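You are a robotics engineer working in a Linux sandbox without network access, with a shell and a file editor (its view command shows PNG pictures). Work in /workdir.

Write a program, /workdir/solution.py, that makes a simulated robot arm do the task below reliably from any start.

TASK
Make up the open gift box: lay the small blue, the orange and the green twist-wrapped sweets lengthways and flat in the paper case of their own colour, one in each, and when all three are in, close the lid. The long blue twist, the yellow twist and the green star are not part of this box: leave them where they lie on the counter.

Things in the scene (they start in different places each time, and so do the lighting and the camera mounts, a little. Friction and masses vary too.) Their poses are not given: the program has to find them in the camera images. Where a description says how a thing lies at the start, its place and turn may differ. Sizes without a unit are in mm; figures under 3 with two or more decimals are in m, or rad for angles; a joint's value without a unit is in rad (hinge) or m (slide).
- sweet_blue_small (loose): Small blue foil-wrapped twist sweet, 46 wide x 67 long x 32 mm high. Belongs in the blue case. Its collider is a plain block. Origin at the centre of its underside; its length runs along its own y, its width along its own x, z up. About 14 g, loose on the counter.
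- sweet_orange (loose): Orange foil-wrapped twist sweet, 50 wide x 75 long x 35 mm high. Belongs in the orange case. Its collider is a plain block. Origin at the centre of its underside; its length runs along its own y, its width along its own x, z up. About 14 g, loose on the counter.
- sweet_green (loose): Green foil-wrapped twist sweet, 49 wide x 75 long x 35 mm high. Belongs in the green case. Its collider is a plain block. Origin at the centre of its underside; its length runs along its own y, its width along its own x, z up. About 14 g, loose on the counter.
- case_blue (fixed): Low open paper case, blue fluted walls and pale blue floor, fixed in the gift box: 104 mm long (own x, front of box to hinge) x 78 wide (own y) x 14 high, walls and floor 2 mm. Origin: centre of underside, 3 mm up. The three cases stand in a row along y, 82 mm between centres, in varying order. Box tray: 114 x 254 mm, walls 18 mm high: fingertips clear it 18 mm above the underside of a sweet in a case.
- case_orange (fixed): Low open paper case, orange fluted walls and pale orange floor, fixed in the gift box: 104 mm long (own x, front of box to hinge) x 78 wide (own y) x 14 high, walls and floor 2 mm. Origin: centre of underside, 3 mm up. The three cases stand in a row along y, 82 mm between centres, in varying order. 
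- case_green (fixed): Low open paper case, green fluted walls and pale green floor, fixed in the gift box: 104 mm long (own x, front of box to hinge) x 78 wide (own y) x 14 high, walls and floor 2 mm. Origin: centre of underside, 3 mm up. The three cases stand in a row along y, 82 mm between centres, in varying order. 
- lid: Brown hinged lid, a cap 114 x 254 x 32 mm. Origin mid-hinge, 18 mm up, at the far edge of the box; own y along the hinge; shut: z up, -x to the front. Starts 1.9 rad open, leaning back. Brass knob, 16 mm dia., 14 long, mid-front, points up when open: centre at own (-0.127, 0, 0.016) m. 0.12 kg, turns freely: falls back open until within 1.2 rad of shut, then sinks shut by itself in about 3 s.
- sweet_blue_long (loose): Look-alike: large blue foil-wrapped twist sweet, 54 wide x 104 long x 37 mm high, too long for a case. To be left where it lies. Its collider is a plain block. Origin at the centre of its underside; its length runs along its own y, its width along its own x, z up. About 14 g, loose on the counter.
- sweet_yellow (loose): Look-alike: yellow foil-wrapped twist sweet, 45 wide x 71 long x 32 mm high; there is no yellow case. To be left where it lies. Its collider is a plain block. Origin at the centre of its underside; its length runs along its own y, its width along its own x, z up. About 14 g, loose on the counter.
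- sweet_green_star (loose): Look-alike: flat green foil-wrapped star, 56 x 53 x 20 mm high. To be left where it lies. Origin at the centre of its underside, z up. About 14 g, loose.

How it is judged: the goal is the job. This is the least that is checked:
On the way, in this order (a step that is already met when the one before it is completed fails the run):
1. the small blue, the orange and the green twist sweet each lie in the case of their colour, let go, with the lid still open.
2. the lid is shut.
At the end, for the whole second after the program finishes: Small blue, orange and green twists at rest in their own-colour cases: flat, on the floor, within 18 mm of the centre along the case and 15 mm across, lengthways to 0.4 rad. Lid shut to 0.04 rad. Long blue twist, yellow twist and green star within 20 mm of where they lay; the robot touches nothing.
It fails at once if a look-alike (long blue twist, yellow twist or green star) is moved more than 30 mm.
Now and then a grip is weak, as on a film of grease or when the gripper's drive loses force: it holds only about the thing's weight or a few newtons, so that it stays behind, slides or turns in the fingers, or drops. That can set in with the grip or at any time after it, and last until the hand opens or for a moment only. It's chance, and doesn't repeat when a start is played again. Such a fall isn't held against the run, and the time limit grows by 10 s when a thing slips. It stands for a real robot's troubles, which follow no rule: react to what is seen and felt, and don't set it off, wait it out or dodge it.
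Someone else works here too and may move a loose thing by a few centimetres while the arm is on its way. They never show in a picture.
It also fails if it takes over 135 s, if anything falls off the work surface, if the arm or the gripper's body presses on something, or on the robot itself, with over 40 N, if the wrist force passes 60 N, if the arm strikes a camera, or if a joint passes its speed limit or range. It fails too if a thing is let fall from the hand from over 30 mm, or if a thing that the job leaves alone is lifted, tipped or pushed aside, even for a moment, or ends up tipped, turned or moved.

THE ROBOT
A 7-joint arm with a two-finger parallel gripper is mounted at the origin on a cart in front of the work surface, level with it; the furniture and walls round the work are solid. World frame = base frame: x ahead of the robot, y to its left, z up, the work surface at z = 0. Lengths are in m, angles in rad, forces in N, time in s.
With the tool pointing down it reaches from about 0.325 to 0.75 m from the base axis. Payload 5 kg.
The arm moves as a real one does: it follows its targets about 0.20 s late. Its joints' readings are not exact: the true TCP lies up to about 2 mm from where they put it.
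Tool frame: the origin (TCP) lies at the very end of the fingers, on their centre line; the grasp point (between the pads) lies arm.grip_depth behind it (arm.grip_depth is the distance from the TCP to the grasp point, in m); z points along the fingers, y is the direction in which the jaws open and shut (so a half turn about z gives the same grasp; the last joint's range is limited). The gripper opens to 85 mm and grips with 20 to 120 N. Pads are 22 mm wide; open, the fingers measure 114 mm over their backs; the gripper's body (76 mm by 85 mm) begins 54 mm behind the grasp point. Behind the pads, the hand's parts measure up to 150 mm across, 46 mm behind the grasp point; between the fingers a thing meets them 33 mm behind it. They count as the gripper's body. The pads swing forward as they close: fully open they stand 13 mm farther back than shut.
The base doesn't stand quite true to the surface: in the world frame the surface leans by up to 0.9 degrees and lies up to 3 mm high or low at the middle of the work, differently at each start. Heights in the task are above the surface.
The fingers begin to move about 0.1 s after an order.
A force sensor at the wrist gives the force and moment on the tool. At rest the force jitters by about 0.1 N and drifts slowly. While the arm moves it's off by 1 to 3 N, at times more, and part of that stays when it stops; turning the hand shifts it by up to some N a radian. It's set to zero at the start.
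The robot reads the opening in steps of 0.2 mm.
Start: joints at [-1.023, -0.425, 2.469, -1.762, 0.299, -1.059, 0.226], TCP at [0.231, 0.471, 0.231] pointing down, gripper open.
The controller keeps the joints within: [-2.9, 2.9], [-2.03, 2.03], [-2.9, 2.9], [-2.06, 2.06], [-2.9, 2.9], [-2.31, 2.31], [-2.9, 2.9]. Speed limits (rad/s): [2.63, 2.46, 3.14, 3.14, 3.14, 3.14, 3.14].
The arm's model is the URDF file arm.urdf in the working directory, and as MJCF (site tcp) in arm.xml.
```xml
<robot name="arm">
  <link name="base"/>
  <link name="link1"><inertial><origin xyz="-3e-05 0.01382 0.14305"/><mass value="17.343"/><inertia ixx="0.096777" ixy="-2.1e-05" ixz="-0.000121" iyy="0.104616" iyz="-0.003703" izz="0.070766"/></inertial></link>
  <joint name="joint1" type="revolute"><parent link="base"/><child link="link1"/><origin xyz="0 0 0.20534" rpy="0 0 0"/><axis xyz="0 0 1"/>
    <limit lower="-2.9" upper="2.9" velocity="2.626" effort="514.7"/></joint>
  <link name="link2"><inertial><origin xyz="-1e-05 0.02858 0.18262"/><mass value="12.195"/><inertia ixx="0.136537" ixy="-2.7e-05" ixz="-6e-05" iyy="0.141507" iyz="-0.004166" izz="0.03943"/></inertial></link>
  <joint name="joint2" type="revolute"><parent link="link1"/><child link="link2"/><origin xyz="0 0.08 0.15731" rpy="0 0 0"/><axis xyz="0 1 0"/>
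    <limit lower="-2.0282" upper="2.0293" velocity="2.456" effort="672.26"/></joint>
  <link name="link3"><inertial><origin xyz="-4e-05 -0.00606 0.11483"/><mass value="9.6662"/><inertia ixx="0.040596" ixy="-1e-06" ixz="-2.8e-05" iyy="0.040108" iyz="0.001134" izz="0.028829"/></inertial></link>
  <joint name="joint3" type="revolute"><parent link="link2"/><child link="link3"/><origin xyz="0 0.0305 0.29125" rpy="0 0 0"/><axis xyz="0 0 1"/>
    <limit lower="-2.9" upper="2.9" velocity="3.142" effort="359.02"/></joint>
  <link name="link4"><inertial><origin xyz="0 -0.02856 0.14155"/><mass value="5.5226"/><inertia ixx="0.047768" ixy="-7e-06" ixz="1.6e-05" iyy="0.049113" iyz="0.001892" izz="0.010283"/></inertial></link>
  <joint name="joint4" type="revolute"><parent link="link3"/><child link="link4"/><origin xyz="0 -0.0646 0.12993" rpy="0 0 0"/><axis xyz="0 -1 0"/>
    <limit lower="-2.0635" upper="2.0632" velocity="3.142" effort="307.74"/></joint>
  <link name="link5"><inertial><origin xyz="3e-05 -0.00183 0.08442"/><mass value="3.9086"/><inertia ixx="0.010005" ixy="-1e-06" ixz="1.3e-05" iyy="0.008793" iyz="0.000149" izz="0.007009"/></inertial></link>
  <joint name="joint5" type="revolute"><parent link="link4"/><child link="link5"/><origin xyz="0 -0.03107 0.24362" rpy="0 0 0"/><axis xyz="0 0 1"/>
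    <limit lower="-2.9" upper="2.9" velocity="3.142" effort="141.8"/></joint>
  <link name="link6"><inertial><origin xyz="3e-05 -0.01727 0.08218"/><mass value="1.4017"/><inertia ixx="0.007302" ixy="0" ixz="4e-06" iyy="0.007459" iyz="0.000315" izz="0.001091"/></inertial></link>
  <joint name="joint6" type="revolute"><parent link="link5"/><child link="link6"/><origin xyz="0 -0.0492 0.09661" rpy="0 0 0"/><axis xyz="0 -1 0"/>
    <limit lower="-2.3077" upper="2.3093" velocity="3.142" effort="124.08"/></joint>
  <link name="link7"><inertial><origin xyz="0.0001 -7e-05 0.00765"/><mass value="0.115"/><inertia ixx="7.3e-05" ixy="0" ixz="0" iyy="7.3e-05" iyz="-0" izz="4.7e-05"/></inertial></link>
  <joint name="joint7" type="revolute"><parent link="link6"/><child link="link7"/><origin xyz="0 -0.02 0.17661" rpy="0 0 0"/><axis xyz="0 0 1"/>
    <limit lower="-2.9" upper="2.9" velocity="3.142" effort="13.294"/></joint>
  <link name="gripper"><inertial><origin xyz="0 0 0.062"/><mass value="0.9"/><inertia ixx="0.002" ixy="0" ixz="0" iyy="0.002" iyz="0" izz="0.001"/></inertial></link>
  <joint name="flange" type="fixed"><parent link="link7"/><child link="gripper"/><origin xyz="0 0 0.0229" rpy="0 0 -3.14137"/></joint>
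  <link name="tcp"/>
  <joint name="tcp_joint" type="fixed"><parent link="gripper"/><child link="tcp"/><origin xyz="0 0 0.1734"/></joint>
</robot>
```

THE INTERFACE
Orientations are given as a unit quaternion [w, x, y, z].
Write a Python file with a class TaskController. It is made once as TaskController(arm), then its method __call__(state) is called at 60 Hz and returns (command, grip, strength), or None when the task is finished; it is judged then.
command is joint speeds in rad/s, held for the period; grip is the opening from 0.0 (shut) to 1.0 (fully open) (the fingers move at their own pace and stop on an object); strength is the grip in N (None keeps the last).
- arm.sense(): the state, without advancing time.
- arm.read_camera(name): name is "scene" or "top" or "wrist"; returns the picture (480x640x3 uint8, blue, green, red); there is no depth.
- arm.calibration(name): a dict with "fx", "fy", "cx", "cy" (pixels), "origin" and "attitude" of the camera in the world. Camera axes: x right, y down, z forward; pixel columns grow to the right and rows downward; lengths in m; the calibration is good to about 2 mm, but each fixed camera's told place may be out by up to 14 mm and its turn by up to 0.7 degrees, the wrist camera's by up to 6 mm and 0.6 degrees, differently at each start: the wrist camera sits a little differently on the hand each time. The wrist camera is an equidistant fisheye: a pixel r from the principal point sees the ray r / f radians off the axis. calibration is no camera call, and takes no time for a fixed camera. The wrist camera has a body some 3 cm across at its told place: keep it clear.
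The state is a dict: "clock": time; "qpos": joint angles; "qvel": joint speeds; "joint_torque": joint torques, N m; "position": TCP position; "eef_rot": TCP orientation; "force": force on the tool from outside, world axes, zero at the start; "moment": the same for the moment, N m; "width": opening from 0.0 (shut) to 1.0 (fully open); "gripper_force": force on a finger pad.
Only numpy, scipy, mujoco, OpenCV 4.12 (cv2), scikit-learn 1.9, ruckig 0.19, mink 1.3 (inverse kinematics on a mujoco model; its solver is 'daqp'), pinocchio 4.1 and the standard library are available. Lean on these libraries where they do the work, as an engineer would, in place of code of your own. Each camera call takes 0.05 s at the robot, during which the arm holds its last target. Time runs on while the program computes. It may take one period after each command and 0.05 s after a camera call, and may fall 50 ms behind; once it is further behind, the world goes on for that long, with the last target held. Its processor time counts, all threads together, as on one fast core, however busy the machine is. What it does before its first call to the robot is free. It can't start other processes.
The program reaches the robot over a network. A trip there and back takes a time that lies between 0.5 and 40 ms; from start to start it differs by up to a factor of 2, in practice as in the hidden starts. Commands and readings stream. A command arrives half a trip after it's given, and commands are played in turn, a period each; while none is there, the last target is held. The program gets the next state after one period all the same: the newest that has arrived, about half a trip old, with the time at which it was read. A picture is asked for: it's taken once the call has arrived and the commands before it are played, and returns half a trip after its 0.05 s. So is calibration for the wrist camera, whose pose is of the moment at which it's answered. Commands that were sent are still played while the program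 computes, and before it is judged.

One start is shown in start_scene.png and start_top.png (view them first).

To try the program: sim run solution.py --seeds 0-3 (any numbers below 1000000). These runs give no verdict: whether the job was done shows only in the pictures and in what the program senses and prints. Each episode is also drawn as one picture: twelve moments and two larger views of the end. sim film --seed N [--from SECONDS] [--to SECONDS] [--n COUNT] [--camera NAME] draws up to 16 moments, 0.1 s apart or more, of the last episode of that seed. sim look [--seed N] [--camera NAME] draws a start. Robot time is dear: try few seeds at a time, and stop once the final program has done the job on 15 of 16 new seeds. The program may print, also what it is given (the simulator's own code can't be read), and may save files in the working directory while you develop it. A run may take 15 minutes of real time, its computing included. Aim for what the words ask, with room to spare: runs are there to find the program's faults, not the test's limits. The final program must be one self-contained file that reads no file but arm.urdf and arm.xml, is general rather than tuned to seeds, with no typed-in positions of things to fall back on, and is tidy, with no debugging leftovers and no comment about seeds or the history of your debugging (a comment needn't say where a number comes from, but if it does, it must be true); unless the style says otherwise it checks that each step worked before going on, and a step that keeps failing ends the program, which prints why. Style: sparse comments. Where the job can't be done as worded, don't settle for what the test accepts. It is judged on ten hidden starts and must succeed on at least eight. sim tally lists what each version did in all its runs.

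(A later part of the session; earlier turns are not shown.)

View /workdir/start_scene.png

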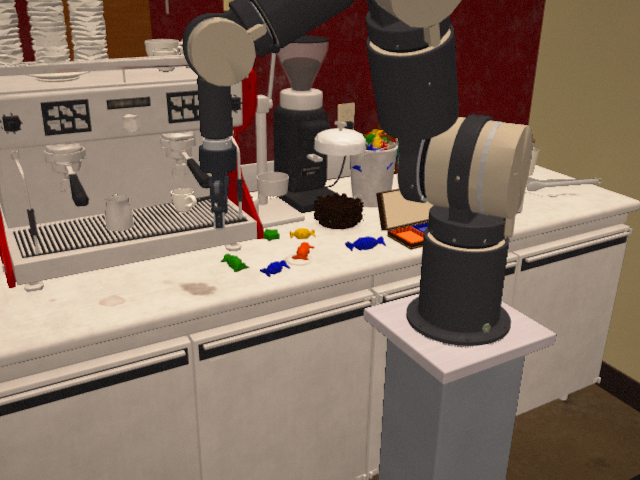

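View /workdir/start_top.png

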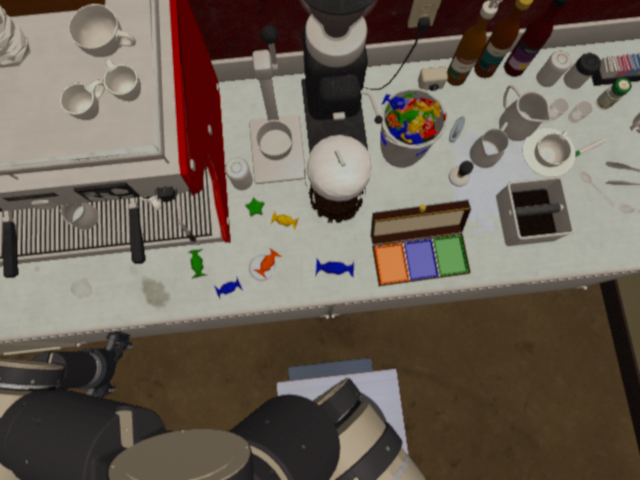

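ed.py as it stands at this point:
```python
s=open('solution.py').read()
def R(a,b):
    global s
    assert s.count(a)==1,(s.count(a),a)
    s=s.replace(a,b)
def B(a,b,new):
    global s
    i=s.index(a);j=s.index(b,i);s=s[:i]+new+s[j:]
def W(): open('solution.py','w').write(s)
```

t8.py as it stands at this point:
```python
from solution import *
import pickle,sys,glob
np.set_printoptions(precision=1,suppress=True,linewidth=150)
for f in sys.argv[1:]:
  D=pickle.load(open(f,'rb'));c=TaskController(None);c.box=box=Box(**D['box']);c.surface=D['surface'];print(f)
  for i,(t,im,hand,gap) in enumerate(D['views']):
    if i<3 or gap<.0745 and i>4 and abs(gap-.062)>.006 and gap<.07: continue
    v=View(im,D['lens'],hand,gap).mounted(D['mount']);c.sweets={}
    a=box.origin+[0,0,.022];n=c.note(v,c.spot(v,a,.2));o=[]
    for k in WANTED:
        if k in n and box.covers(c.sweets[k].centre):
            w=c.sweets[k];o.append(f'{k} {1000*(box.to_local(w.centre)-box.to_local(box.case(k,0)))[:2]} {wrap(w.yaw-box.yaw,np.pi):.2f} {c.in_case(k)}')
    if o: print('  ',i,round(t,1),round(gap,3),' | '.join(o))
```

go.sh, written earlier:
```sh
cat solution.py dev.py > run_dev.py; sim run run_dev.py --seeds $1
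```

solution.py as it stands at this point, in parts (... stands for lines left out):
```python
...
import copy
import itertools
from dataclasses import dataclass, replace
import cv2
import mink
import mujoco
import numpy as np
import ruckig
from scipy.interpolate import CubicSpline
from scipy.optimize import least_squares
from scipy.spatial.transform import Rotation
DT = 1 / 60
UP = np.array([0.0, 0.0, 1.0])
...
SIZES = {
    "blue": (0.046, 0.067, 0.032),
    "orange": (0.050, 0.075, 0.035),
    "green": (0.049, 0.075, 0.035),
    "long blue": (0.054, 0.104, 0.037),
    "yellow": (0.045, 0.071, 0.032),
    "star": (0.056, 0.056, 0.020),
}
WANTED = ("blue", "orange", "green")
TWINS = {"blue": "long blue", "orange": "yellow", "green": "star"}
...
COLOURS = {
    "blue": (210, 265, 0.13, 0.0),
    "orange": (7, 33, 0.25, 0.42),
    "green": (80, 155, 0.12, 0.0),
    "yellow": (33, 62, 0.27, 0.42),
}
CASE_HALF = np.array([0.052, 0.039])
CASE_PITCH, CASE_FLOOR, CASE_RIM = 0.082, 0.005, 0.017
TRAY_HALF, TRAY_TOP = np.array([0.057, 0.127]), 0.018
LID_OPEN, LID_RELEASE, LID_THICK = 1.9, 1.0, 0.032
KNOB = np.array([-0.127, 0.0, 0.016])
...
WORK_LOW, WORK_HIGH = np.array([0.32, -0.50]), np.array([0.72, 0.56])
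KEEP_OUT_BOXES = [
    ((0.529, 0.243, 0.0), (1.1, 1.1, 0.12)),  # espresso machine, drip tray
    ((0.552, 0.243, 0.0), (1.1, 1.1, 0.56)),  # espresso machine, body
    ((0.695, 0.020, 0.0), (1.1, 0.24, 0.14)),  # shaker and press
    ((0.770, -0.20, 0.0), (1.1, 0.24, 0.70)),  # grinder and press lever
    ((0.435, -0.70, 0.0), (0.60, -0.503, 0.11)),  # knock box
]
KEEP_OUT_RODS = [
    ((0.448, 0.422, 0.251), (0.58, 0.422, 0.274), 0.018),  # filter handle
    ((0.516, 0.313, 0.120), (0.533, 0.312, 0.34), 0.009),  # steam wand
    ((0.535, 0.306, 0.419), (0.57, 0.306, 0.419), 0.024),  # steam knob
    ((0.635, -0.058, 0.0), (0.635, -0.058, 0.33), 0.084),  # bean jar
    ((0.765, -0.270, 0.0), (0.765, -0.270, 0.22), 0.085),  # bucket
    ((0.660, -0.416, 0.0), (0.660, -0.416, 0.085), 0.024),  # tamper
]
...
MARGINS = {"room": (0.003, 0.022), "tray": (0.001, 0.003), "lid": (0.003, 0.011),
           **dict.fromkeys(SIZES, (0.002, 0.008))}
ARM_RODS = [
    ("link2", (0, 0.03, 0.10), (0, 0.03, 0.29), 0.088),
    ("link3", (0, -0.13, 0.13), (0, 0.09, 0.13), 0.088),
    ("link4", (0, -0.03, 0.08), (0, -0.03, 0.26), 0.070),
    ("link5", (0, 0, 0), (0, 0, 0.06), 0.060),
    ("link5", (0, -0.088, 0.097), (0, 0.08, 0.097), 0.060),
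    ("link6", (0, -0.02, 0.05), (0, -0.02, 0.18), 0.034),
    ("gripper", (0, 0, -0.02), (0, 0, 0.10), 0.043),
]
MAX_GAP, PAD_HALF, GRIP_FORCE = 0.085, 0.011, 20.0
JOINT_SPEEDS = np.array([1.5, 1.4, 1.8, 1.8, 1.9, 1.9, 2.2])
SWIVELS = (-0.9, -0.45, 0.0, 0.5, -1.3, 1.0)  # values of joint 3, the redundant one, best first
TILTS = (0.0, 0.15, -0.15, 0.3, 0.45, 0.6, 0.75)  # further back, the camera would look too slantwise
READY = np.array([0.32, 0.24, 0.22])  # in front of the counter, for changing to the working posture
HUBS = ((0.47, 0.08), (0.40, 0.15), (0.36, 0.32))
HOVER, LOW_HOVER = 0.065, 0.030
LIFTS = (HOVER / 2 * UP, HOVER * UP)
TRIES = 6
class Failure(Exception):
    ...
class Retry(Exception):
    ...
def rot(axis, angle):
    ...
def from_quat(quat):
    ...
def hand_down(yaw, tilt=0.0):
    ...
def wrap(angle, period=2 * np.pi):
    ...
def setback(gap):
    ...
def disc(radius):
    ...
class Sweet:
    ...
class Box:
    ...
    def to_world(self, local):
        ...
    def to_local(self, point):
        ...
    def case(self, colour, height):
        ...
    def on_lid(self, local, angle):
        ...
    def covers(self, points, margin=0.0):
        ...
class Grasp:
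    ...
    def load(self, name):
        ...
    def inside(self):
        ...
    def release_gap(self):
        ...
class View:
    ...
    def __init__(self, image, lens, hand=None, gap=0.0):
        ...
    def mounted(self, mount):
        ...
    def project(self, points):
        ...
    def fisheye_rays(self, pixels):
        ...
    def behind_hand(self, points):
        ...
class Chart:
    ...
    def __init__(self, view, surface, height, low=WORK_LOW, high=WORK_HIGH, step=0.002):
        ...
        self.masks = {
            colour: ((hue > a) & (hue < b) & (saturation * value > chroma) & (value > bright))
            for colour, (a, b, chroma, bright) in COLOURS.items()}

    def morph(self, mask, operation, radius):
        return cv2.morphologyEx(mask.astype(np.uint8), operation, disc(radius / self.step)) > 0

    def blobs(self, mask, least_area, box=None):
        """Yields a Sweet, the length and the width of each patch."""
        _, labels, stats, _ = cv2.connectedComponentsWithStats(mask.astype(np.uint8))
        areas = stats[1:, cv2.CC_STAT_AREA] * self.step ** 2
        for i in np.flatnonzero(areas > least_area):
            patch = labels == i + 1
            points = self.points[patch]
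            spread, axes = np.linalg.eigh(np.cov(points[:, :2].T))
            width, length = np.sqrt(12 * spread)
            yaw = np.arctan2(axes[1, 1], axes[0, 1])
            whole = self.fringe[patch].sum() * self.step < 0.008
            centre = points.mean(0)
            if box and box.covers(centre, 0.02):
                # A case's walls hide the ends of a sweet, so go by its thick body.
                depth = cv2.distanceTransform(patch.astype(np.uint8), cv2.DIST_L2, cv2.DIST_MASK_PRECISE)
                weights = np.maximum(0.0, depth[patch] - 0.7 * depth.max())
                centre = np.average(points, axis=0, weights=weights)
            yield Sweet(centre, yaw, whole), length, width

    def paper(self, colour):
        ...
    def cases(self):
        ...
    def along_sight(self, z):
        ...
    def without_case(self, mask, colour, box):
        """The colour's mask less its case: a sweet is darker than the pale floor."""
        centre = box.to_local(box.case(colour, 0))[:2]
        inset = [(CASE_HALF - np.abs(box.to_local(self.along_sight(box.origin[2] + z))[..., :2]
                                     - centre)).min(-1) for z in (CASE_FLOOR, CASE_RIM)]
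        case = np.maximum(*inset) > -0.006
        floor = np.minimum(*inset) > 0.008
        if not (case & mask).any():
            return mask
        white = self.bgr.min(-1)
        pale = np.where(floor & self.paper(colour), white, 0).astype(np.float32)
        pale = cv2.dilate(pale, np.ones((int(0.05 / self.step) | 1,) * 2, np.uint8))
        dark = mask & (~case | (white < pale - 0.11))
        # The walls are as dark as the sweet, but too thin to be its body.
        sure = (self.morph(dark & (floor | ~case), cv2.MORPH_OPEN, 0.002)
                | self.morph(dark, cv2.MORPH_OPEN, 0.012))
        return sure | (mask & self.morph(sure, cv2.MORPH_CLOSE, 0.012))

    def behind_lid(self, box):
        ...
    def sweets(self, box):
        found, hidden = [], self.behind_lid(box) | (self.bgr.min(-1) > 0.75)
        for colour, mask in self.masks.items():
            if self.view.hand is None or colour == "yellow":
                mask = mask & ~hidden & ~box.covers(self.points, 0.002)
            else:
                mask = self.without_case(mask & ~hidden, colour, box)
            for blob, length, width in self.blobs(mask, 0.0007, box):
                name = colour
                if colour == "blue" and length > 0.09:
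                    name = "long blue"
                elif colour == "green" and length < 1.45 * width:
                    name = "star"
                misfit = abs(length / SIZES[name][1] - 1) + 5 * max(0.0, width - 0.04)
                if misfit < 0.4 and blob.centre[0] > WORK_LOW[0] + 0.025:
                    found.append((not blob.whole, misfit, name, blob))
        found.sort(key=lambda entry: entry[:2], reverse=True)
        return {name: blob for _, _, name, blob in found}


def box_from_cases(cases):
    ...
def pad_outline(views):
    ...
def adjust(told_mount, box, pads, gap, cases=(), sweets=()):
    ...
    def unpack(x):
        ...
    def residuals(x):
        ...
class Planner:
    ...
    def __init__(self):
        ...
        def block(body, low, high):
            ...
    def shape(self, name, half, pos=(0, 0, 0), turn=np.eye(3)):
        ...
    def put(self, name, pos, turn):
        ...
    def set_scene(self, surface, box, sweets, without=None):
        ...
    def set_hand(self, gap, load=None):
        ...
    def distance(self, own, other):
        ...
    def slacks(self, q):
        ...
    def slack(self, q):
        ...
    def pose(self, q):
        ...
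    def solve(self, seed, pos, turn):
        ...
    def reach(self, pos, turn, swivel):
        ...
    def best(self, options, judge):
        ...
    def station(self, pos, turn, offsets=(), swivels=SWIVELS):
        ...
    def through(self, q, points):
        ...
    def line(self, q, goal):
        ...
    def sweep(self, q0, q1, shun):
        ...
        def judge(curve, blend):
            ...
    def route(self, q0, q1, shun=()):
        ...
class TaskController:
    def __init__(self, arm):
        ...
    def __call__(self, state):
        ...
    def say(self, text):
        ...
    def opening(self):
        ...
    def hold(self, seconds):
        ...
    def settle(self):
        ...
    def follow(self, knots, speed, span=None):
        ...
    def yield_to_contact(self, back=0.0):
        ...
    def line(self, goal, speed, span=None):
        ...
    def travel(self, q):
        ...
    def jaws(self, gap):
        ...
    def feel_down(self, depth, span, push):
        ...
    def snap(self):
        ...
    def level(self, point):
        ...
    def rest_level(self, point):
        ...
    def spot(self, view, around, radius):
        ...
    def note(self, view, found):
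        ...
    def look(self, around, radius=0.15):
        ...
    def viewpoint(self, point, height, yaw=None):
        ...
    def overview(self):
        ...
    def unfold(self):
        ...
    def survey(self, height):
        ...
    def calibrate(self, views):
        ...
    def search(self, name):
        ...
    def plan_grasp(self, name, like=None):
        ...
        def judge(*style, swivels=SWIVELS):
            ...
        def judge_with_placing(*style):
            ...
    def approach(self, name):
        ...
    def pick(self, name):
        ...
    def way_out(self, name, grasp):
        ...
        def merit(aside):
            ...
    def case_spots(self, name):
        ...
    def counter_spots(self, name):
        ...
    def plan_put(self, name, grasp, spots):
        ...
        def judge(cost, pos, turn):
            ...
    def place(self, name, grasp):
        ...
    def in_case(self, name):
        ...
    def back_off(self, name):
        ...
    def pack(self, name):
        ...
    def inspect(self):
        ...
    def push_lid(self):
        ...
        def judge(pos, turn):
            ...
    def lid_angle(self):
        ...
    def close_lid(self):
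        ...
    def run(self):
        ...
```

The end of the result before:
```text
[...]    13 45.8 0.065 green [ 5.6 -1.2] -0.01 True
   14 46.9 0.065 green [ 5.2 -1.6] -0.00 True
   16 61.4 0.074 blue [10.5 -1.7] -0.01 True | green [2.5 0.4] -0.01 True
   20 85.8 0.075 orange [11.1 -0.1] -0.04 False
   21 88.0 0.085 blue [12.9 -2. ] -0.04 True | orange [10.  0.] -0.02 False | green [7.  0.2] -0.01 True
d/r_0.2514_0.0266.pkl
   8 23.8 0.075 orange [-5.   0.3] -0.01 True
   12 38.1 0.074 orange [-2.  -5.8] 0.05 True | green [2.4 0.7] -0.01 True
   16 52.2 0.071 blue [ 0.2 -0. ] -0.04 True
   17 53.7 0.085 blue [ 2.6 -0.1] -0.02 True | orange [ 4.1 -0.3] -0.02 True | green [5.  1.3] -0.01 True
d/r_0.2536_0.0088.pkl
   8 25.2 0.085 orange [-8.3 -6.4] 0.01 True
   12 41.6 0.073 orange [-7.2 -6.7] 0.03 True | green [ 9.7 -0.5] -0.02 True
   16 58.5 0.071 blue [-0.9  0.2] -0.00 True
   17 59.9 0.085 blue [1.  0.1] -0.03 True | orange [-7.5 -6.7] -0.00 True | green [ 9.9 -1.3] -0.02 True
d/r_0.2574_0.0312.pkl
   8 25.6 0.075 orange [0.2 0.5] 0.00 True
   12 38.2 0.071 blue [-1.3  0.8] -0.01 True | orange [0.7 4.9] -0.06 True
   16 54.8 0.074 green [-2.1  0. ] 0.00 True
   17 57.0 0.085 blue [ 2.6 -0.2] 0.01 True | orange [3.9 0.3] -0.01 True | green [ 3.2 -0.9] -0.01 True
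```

```bash
cd /workdir; python - <<'E'
from ed import *
R('''            if box and box.covers(centre, 0.02):
                # A case's walls hide the ends of a sweet, so go by its thick body.
                depth = cv2.distanceTransform(patch.astype(np.uint8), cv2.DIST_L2, cv2.DIST_MASK_PRECISE)
                weights = np.maximum(0.0, depth[patch] - 0.7 * depth.max())
                centre = np.average(points, axis=0, weights=weights)
''','''            if depth is not None and depth[patch].max() > 0:
                weights = np.maximum(0.0, depth[patch] - 0.7 * depth[patch].max())
                centre = np.average(points, axis=0, weights=weights)
''')
R("least_area, box=None):","least_area, depth=None):")
R('"""Yields a Sweet, the length and the width of each patch."""','"""Yields a Sweet, length and width for each patch; given depths, centred where it is thickest."""')
R('''        """The colour's mask less its case: a sweet is darker than the pale floor."""''','''        """The mask less the case, and each point's depth inside what is darker than the floor.

        The walls hide a sweet's ends, so in its case only its thick body tells where it lies.
        """''')
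R('''        if not (case & mask).any():
            return mask
''','''        if not (case & mask).any():
            return mask, None
''')
R('''        return sure | (mask & self.morph(sure, cv2.MORPH_CLOSE, 0.012))
''','''        solid = self.morph(dark, cv2.MORPH_CLOSE, 0.0015).astype(np.uint8)
        depth = cv2.distanceTransform(solid, cv2.DIST_L2, cv2.DIST_MASK_PRECISE)
        return sure | (mask & self.morph(sure, cv2.MORPH_CLOSE, 0.012)), depth
''')
R("mask = mask & ~hidden & ~box.covers(self.points, 0.002)","mask, depth = mask & ~hidden & ~box.covers(self.points, 0.002), None")
R("mask = self.without_case(","mask, depth = self.without_case(")
R("self.blobs(mask, 0.0007, box)","self.blobs(mask, 0.0007, depth)")
R('''            centre = points.mean(0)
            if depth is not None and depth[patch].max() > 0:''','''            centre = points.mean(0)
            if depth is not None and depth[patch].any():''')
R('''        return sure | (mask & self.morph(sure, cv2.MORPH_CLOSE, 0.012)), depth
''','''        near = np.maximum(*inset) > -0.03
        return sure | (mask & self.morph(sure, cv2.MORPH_CLOSE, 0.012)), depth * near
''')
W()
E
python t8.py d/r_*
```

```text
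d/r_0.2185_0.0390.pkl
   8 33.5 0.085 blue [-11.    0.7] 0.00 True
   12 53.5 0.074 blue [-9.2 -0.1] 0.02 True | green [0.5 0.2] -0.03 True
   15 65.7 0.074 blue [-10.4   0.4] -0.01 True
   16 70.6 0.085 blue [-10.5   0.8] 0.00 True | orange [-4.6 -0.3] -0.01 True
   17 72.1 0.085 blue [-9.6  0.5] -0.02 True | orange [-4.3 -1. ] 0.01 True | green [-3.   0.3] -0.02 True
d/r_0.2412_0.0195.pkl
   8 26.7 0.075 orange [1.8 0.2] 0.00 True
   12 44.9 0.071 blue [23.9 -3.3] 0.01 False | orange [ 3.9 -0.6] 0.00 True
   16 63.4 0.085 green [-4.  -0.9] -0.00 True
   17 65.2 0.085 blue [14.4 -0.3] 0.16 False | orange [ 4.2 -0.3] -0.02 True | green [-5.1 -0.3] -0.00 True
d/r_0.2437_0.0459.pkl
   8 28.0 0.071 blue [13.8 -2.1] -0.04 False
   12 43.4 0.074 blue [13.6 -2.9] -0.09 False | green [21.7 -2.1] -0.04 False
   13 45.8 0.065 green [10.6 -1.2] -0.01 False
   14 46.9 0.065 green [ 9.6 -1.6] -0.00 True
   16 61.4 0.074 blue [11.  -2.1] -0.01 True | green [5.2 0.3] -0.01 True
   20 85.8 0.075 orange [11.4 -0.1] -0.04 False
   21 88.0 0.085 blue [13.7 -1.9] -0.04 False | orange [ 9.5 -0.3] -0.02 True | green [7.2 0.4] -0.01 True
d/r_0.2514_0.0266.pkl
   8 23.8 0.075 orange [-2.8  0.2] -0.01 True
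   12 38.1 0.074 orange [-0.6 -4.3] 0.05 True | green [2.2 0.6] -0.01 True
   16 52.2 0.071 blue [1.1 0.1] -0.04 True
   17 53.7 0.085 blue [2.2 0.2] -0.02 True | orange [ 3.1 -0.3] -0.02 True | green [4.3 1.3] -0.01 True
d/r_0.2536_0.0088.pkl
   8 25.2 0.085 orange [-9.6 -6.8] 0.01 True
   12 41.6 0.073 orange [-8.8 -6.4] 0.03 True | green [10.3 -0.3] -0.02 False
   16 58.5 0.071 blue [0.5 0.4] -0.00 True
   17 59.9 0.085 blue [1.8 0.1] -0.03 True | orange [-8.8 -6.6] -0.00 True | green [ 9.9 -1.4] -0.02 True
d/r_0.2574_0.0312.pkl
   8 25.6 0.075 orange [2.  0.6] 0.00 True
   12 38.2 0.071 blue [0.7 0.9] -0.01 True | orange [1.7 4. ] -0.06 True
   16 54.8 0.074 green [-1.   0.1] 0.00 True
   17 57.0 0.085 blue [ 1.8 -0.3] 0.01 True | orange [3.8 0.4] -0.01 True | green [ 2.  -0.8] -0.01 True
```

```bash
cd /workdir; python - <<'E'
from ed import *
R('''        return [name for name in WANTED if name in unseen or not self.in_case(name)]''','''        for name in unseen:
            del self.sweets[name]
        return [name for name in WANTED if not self.in_case(name)]''')
W()
E
rm d/r_0.2[^5]* ; sh go.sh 102,155,2,3,4,5
```

```text
seed 102: ran (73.98 s, 2.54 s of it while the program computed)
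  peaks (forces smoothed over 0.04 s; joint_speed as a share of its limit): {'wrist_N': 16.42, 'joint_speed': 0.69}; upsets: ['sweet_blue_small was moved 26 mm at 2.0 s']
  printed:
      10.2 s  surface [-0.0024  0.0027  0.014 ] mount [ 0.0729  0.0052 -0.1466] box [ 0.4533 -0.2432 -0.0046] -0.130 ['star', 'blue', 'orange', 'long blue', 'green', 'yellow']
    LOG d/r_0.2536_0.0088.pkl
       aside [-0.    -0.016  0.   ]
      20.6 s  picked orange [0.6126 0.2127 0.0197] -0.32 (3, 0.45, -0.012, 0.016, 0.017) w 0.0740
       held {'orange': array([ 0.7, -0.2,  0.3])}
      26.8 s  feel planned 9 got 5.8 peak 16.4 grip 25
       orange off [-4.9  0.4] yaw -0.03
      28.7 s  the orange sweet is in its case
      37.1 s  picked green [0.456  0.3119 0.0207] -1.28 (2, 0.15, -0.012, 0.016, 0.017) w 0.0481
       held {'green': array([ 2.8, -0.8,  0.4])}
      43.9 s  feel planned 9 got 6.0 peak 6.3 grip 21
       green off [-3.6 -0.8] yaw -0.02
      45.4 s  the green sweet is in its case
      53.3 s  picked blue [0.3648 0.4332 0.0206] 0.66 (2, 0.0, 0, 0.016, 0.017) w 0.0454
       held {'orange': array([ 15. , -54. ,  -0.8]), 'blue': array([ 2. , -0.4, -0. ])}
      60.4 s  feel planned 9 got 6.4 peak 1.3 grip 12
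       blue off [ 0.9 -0.1] yaw -0.03
      62.3 s  the blue sweet is in its case
       blue off [ 1.1 -0.2] yaw -0.03
       orange off [-5.1  0.4] yaw 0.01
       green off [-5.  -1.7] yaw 0.01
       lid 0.020
      72.3 s  done: three sweets packed and the lid shut
seed 155: ran (74.18 s, 2.46 s of it while the program computed)
  peaks (forces smoothed over 0.04 s; joint_speed as a share of its limit): {'wrist_N': 18.62, 'joint_speed': 0.68}
  printed:
      10.2 s  surface [ 0.0041 -0.004   0.0117] mount [ 0.0754  0.0042 -0.1465] box [ 0.4614 -0.224  -0.0004] 0.092 ['star', 'orange', 'green', 'long blue', 'blue', 'yellow']
    LOG d/r_0.2567_0.0083.pkl
      18.0 s  picked green [0.615  0.12   0.0205] -0.49 (2, 0.45, 0, 0.016, 0.017) w 0.0481
       held {'green': array([-0.2,  0.2, -0.1])}
      24.9 s  feel planned 9 got 7.1 peak 21.0 grip 21
       green off [ 0.1 -0.3] yaw -0.01
      26.8 s  the green sweet is in its case
      34.8 s  picked blue [0.4782 0.1754 0.0202] 1.48 (2, 0.0, 0, 0.016, 0.017) w 0.0454
       held {'green': array([24. , 58.5, -0.8]), 'blue': array([ 3.1,  0.2, -0. ])}
      41.3 s  feel planned 9 got 7.0 peak 5.8 grip 21
       blue off [-1.7  0.1] yaw -0.01
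      43.1 s  the blue sweet is in its case
      52.6 s  picked orange [0.4555 0.4013 0.0244] -1.31 (3, 0.75, -0.012, 0.016, 0.017) w 0.0740
       held {'orange': array([0.1, 0.1, 0.1])}
      59.5 s  feel planned 9 got 5.4 peak 11.5 grip 24
       orange off [-3.5 -1. ] yaw -0.00
      61.4 s  the orange sweet is in its case
       blue off [-1.5 -0.4] yaw -0.04
       orange off [-4.3 -0.3] yaw -0.00
       green off [-0.7 -0.5] yaw -0.01
       lid 0.010
      72.5 s  done: three sweets packed and the lid shut
seed 2: ran (71.1 s, 2.23 s of it while the program computed)
  peaks (forces smoothed over 0.04 s; joint_speed as a share of its limit): {'wrist_N': 17.57, 'joint_speed': 0.69}; upsets: ['sweet_blue_small was moved 19 mm at 13.1 s']
  printed:
      11.1 s  surface [-0.0084  0.0182  0.0188] mount [ 0.0792  0.0032 -0.142 ] box [ 0.491  -0.2867 -0.0048] -0.257 ['star', 'long blue', 'yellow', 'green', 'orange', 'blue']
    LOG d/r_0.2307_0.0046.pkl
      18.8 s  picked orange [0.4387 0.0558 0.0182] -1.52 (2, 0.0, 0, 0.016, 0.017) w 0.0490
       held {'orange': array([ 3.4, -0.2, -0.1])}
      25.4 s  feel planned 9 got 8.9 peak 11.1 grip 22
       orange off [3.5 0.3] yaw -0.01
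      27.3 s  the orange sweet is in its case
      34.6 s  picked blue [0.5421 0.1174 0.0197] -1.06 (2, 0.0, 0, 0.016, 0.017) w 0.0454
       held {'blue': array([5.3, 0.3, 0.1])}
      42.3 s  feel planned 22 got 11.8 peak 9.3 grip 27
       blue off [-0.3  0.1] yaw -0.03
      43.8 s  the blue sweet is in its case
      51.1 s  picked green [0.4096 0.181  0.02  ] -0.95 (2, 0.0, 0, 0.016, 0.017) w 0.0481
       held {'blue': array([25.1, 56.2, -1. ]), 'green': array([3. , 0.3, 0. ])}
      57.3 s  feel planned 9 got 5.1 peak 12.0 grip 21
       green off [-0.1  0.2] yaw 0.00
      58.8 s  the green sweet is in its case
       blue off [-0.1  0.5] yaw -0.01
       orange off [6.3 1. ] yaw 0.02
       green off [-1.9 -0.1] yaw -0.01
       lid 0.025
      69.4 s  done: three sweets packed and the lid shut
seed 3: ran (74.38 s, 2.66 s of it while the program computed)
  peaks (forces smoothed over 0.04 s; joint_speed as a share of its limit): {'wrist_N': 14.38, 'joint_speed': 0.67}; upsets: ['sweet_blue_small was moved 25 mm at 3.1 s']
  printed:
      10.3 s  surface [-0.0058  0.0085  0.011 ] mount [ 0.0742  0.003  -0.1392] box [ 0.4213 -0.2693 -0.0051] 0.045 ['star', 'long blue', 'yellow', 'orange', 'blue', 'green']
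    LOG d/r_0.2285_0.0130.pkl
      18.5 s  picked blue [0.5157 0.1236 0.016 ] 1.52 (0, 0.15, 0, 0.011, 0.017) w 0.0454
       held {'blue': array([ 1. , -0.2,  0.1])}
      24.5 s  feel planned 9 got 7.2 peak 10.4 grip 21
       blue off [ 1.1 -0.1] yaw -0.01
      26.5 s  the blue sweet is in its case
       aside [-0.0113 -0.0113  0.    ]
      38.7 s  picked green [0.5279 0.2202 0.0186] -0.99 (3, 0.75, 0, 0.016, 0.017) w 0.0740
       held {'green': array([1. , 0.1, 0.9])}
      45.0 s  feel planned 9 got 4.3 peak 7.2 grip 24
       green off [-4.7 -0.4] yaw -0.01
      47.0 s  the green sweet is in its case
      54.3 s  picked orange [0.3907 0.2759 0.0181] -1.17 (2, 0.0, 0, 0.016, 0.017) w 0.0490
       held {'blue': array([24.4, 55.6, -0.4]), 'green': array([ 27.5, -54.9,   0.8]), 'orange': array([ 3.5, -0. ,  0. ])}
      60.4 s  feel planned 9 got 4.6 peak 5.4 grip 21
       orange off [ 0.1 -0.4] yaw 0.02
      62.3 s  the orange sweet is in its case
       blue off [0.5 0. ] yaw -0.03
       orange off [-1.7 -0.3] yaw 0.00
       green off [-4.6  0.8] yaw -0.01
       lid 0.000
      72.7 s  done: three sweets packed and the lid shut
seed 4: ran (72.75 s, 2.12 s of it while the program computed)
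  peaks (forces smoothed over 0.04 s; joint_speed as a share of its limit): {'wrist_N': 27.29, 'joint_speed': 0.68}
  printed:
      10.4 s  surface [ 0.0044 -0.0001  0.0022] mount [ 0.0732  0.0036 -0.1461] box [ 0.4927 -0.2892  0.0037] -0.263 ['star', 'blue', 'yellow', 'long blue', 'green', 'orange']
    LOG d/r_0.2561_0.0316.pkl
      18.3 s  picked orange [ 0.4309 -0.0548  0.0218] 1.29 (0, 0.0, 0, 0.016, 0.017) w 0.0490
       held {'orange': array([-3.8,  0.2,  0. ])}
      25.1 s  feel planned 9 got 9.7 peak 6.1 grip 22
       orange off [ 1.2 -0.1] yaw -0.00
      27.1 s  the orange sweet is in its case
      37.3 s  picked green [0.5564 0.1455 0.0222] -1.26 (2, 0.0, 0, 0.016, 0.017) w 0.0481
       held {'orange': array([23.9, 56.3, -0.1]), 'green': array([ 2.4,  0.5, -0. ])}
      43.3 s  feel planned 9 got 4.8 peak 8.9 grip 22
       green off [-0.5  0.5] yaw -0.02
      44.8 s  the green sweet is in its case
      52.2 s  picked blue [0.4348 0.1791 0.0208] 0.42 (2, 0.0, 0, 0.016, 0.017) w 0.0457
       held {'green': array([ 21.2, -55.8,  -0.1]), 'blue': array([ 1.7, -0.4, -0. ])}
      58.9 s  feel planned 9 got 6.6 peak 14.5 grip 22
       blue off [0.4 0.5] yaw -0.01
      60.4 s  the blue sweet is in its case
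       blue off [1.1 0. ] yaw 0.00
       orange off [-0.6 -0.3] yaw -0.02
       green off [-1.2  0.8] yaw -0.02
       lid 0.015
      71.1 s  done: three sweets packed and the lid shut
seed 5: ran (105.19 s, 2.28 s of it while the program computed)
  peaks (forces smoothed over 0.04 s; joint_speed as a share of its limit): {'wrist_N': 21.86, 'joint_speed': 0.68}
  printed:
      10.2 s  surface [-0.0022  0.0048  0.0185] mount [ 0.0707  0.0022 -0.1439] box [ 0.4859 -0.2259 -0.0041] -0.125 ['star', 'orange', 'long blue', 'blue', 'yellow', 'green']
    LOG d/r_0.2208_0.0089.pkl
      17.7 s  picked blue [0.4303 0.0996 0.0177] -0.98 (2, 0.0, 0, 0.016, 0.017) w 0.0454
       held {'blue': array([ 2.6,  0.1, -0. ])}
      24.2 s  feel planned 9 got 8.4 peak 15.4 grip 21
       blue off [ 2.5 -0.1] yaw 0.01
      26.1 s  the blue sweet is in its case
      33.8 s  picked green [0.4085 0.2671 0.0222] -0.51 (0, 0.0, 0, 0.016, 0.017) w 0.0481
       held {'blue': array([ 21.7, -54.8,   1.1]), 'green': array([ 2.4,  0.5, -0. ])}
      40.9 s  feel planned 9 got 8.2 peak 21.7 grip 22
       green off [-1.   0.4] yaw -0.01
      42.8 s  the green sweet is in its case
      50.8 s  picked orange [0.419  0.4586 0.0258] 0.66 (2, 0.3, 0, 0.016, 0.017) w 0.0490
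       held {'blue': array([ 10.7, -56. ,   2.2]), 'orange': array([ 0.5, -0.1,  0.2])}
      58.5 s  feel planned 9 got 5.1 peak 8.0 grip 21
       orange off [0.2 0. ] yaw -0.01
      60.4 s  the orange sweet is in its case
       blue off [ 4.4 -0.2] yaw -0.00
       orange off [-0.1 -0.3] yaw -0.00
       green off [0.3 0.5] yaw -0.01
       lid inf
       lid inf
       lid inf
       lid inf
       lid inf
       lid inf
       lid inf
       lid inf
      75.3 s  lid: it is not seen to be shut
       lid inf
       lid inf
       lid inf
       lid inf
       lid inf
       lid inf
       lid inf
       lid inf
      89.1 s  lid: it is not seen to be shut
       lid inf
       lid inf
       lid inf
       lid inf
       lid inf
       lid inf
       lid inf
       lid inf
     102.9 s  lid: it is not seen to be shut
     103.6 s  giving up: the lid was not shut in 3 tries
seed 2 drawn, picture: /workdir/pics/film_20_2.png
seed 3 drawn, picture: /workdir/pics/film_20_3.png
seed 4 drawn, picture: /workdir/pics/film_20_4.png
seed 5 drawn, picture: /workdir/pics/film_20_5.png
seed 102 drawn, picture: /workdir/pics/film_20_102.png
seed 155 drawn, picture: /workdir/pics/film_20_155.png
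6 run
```

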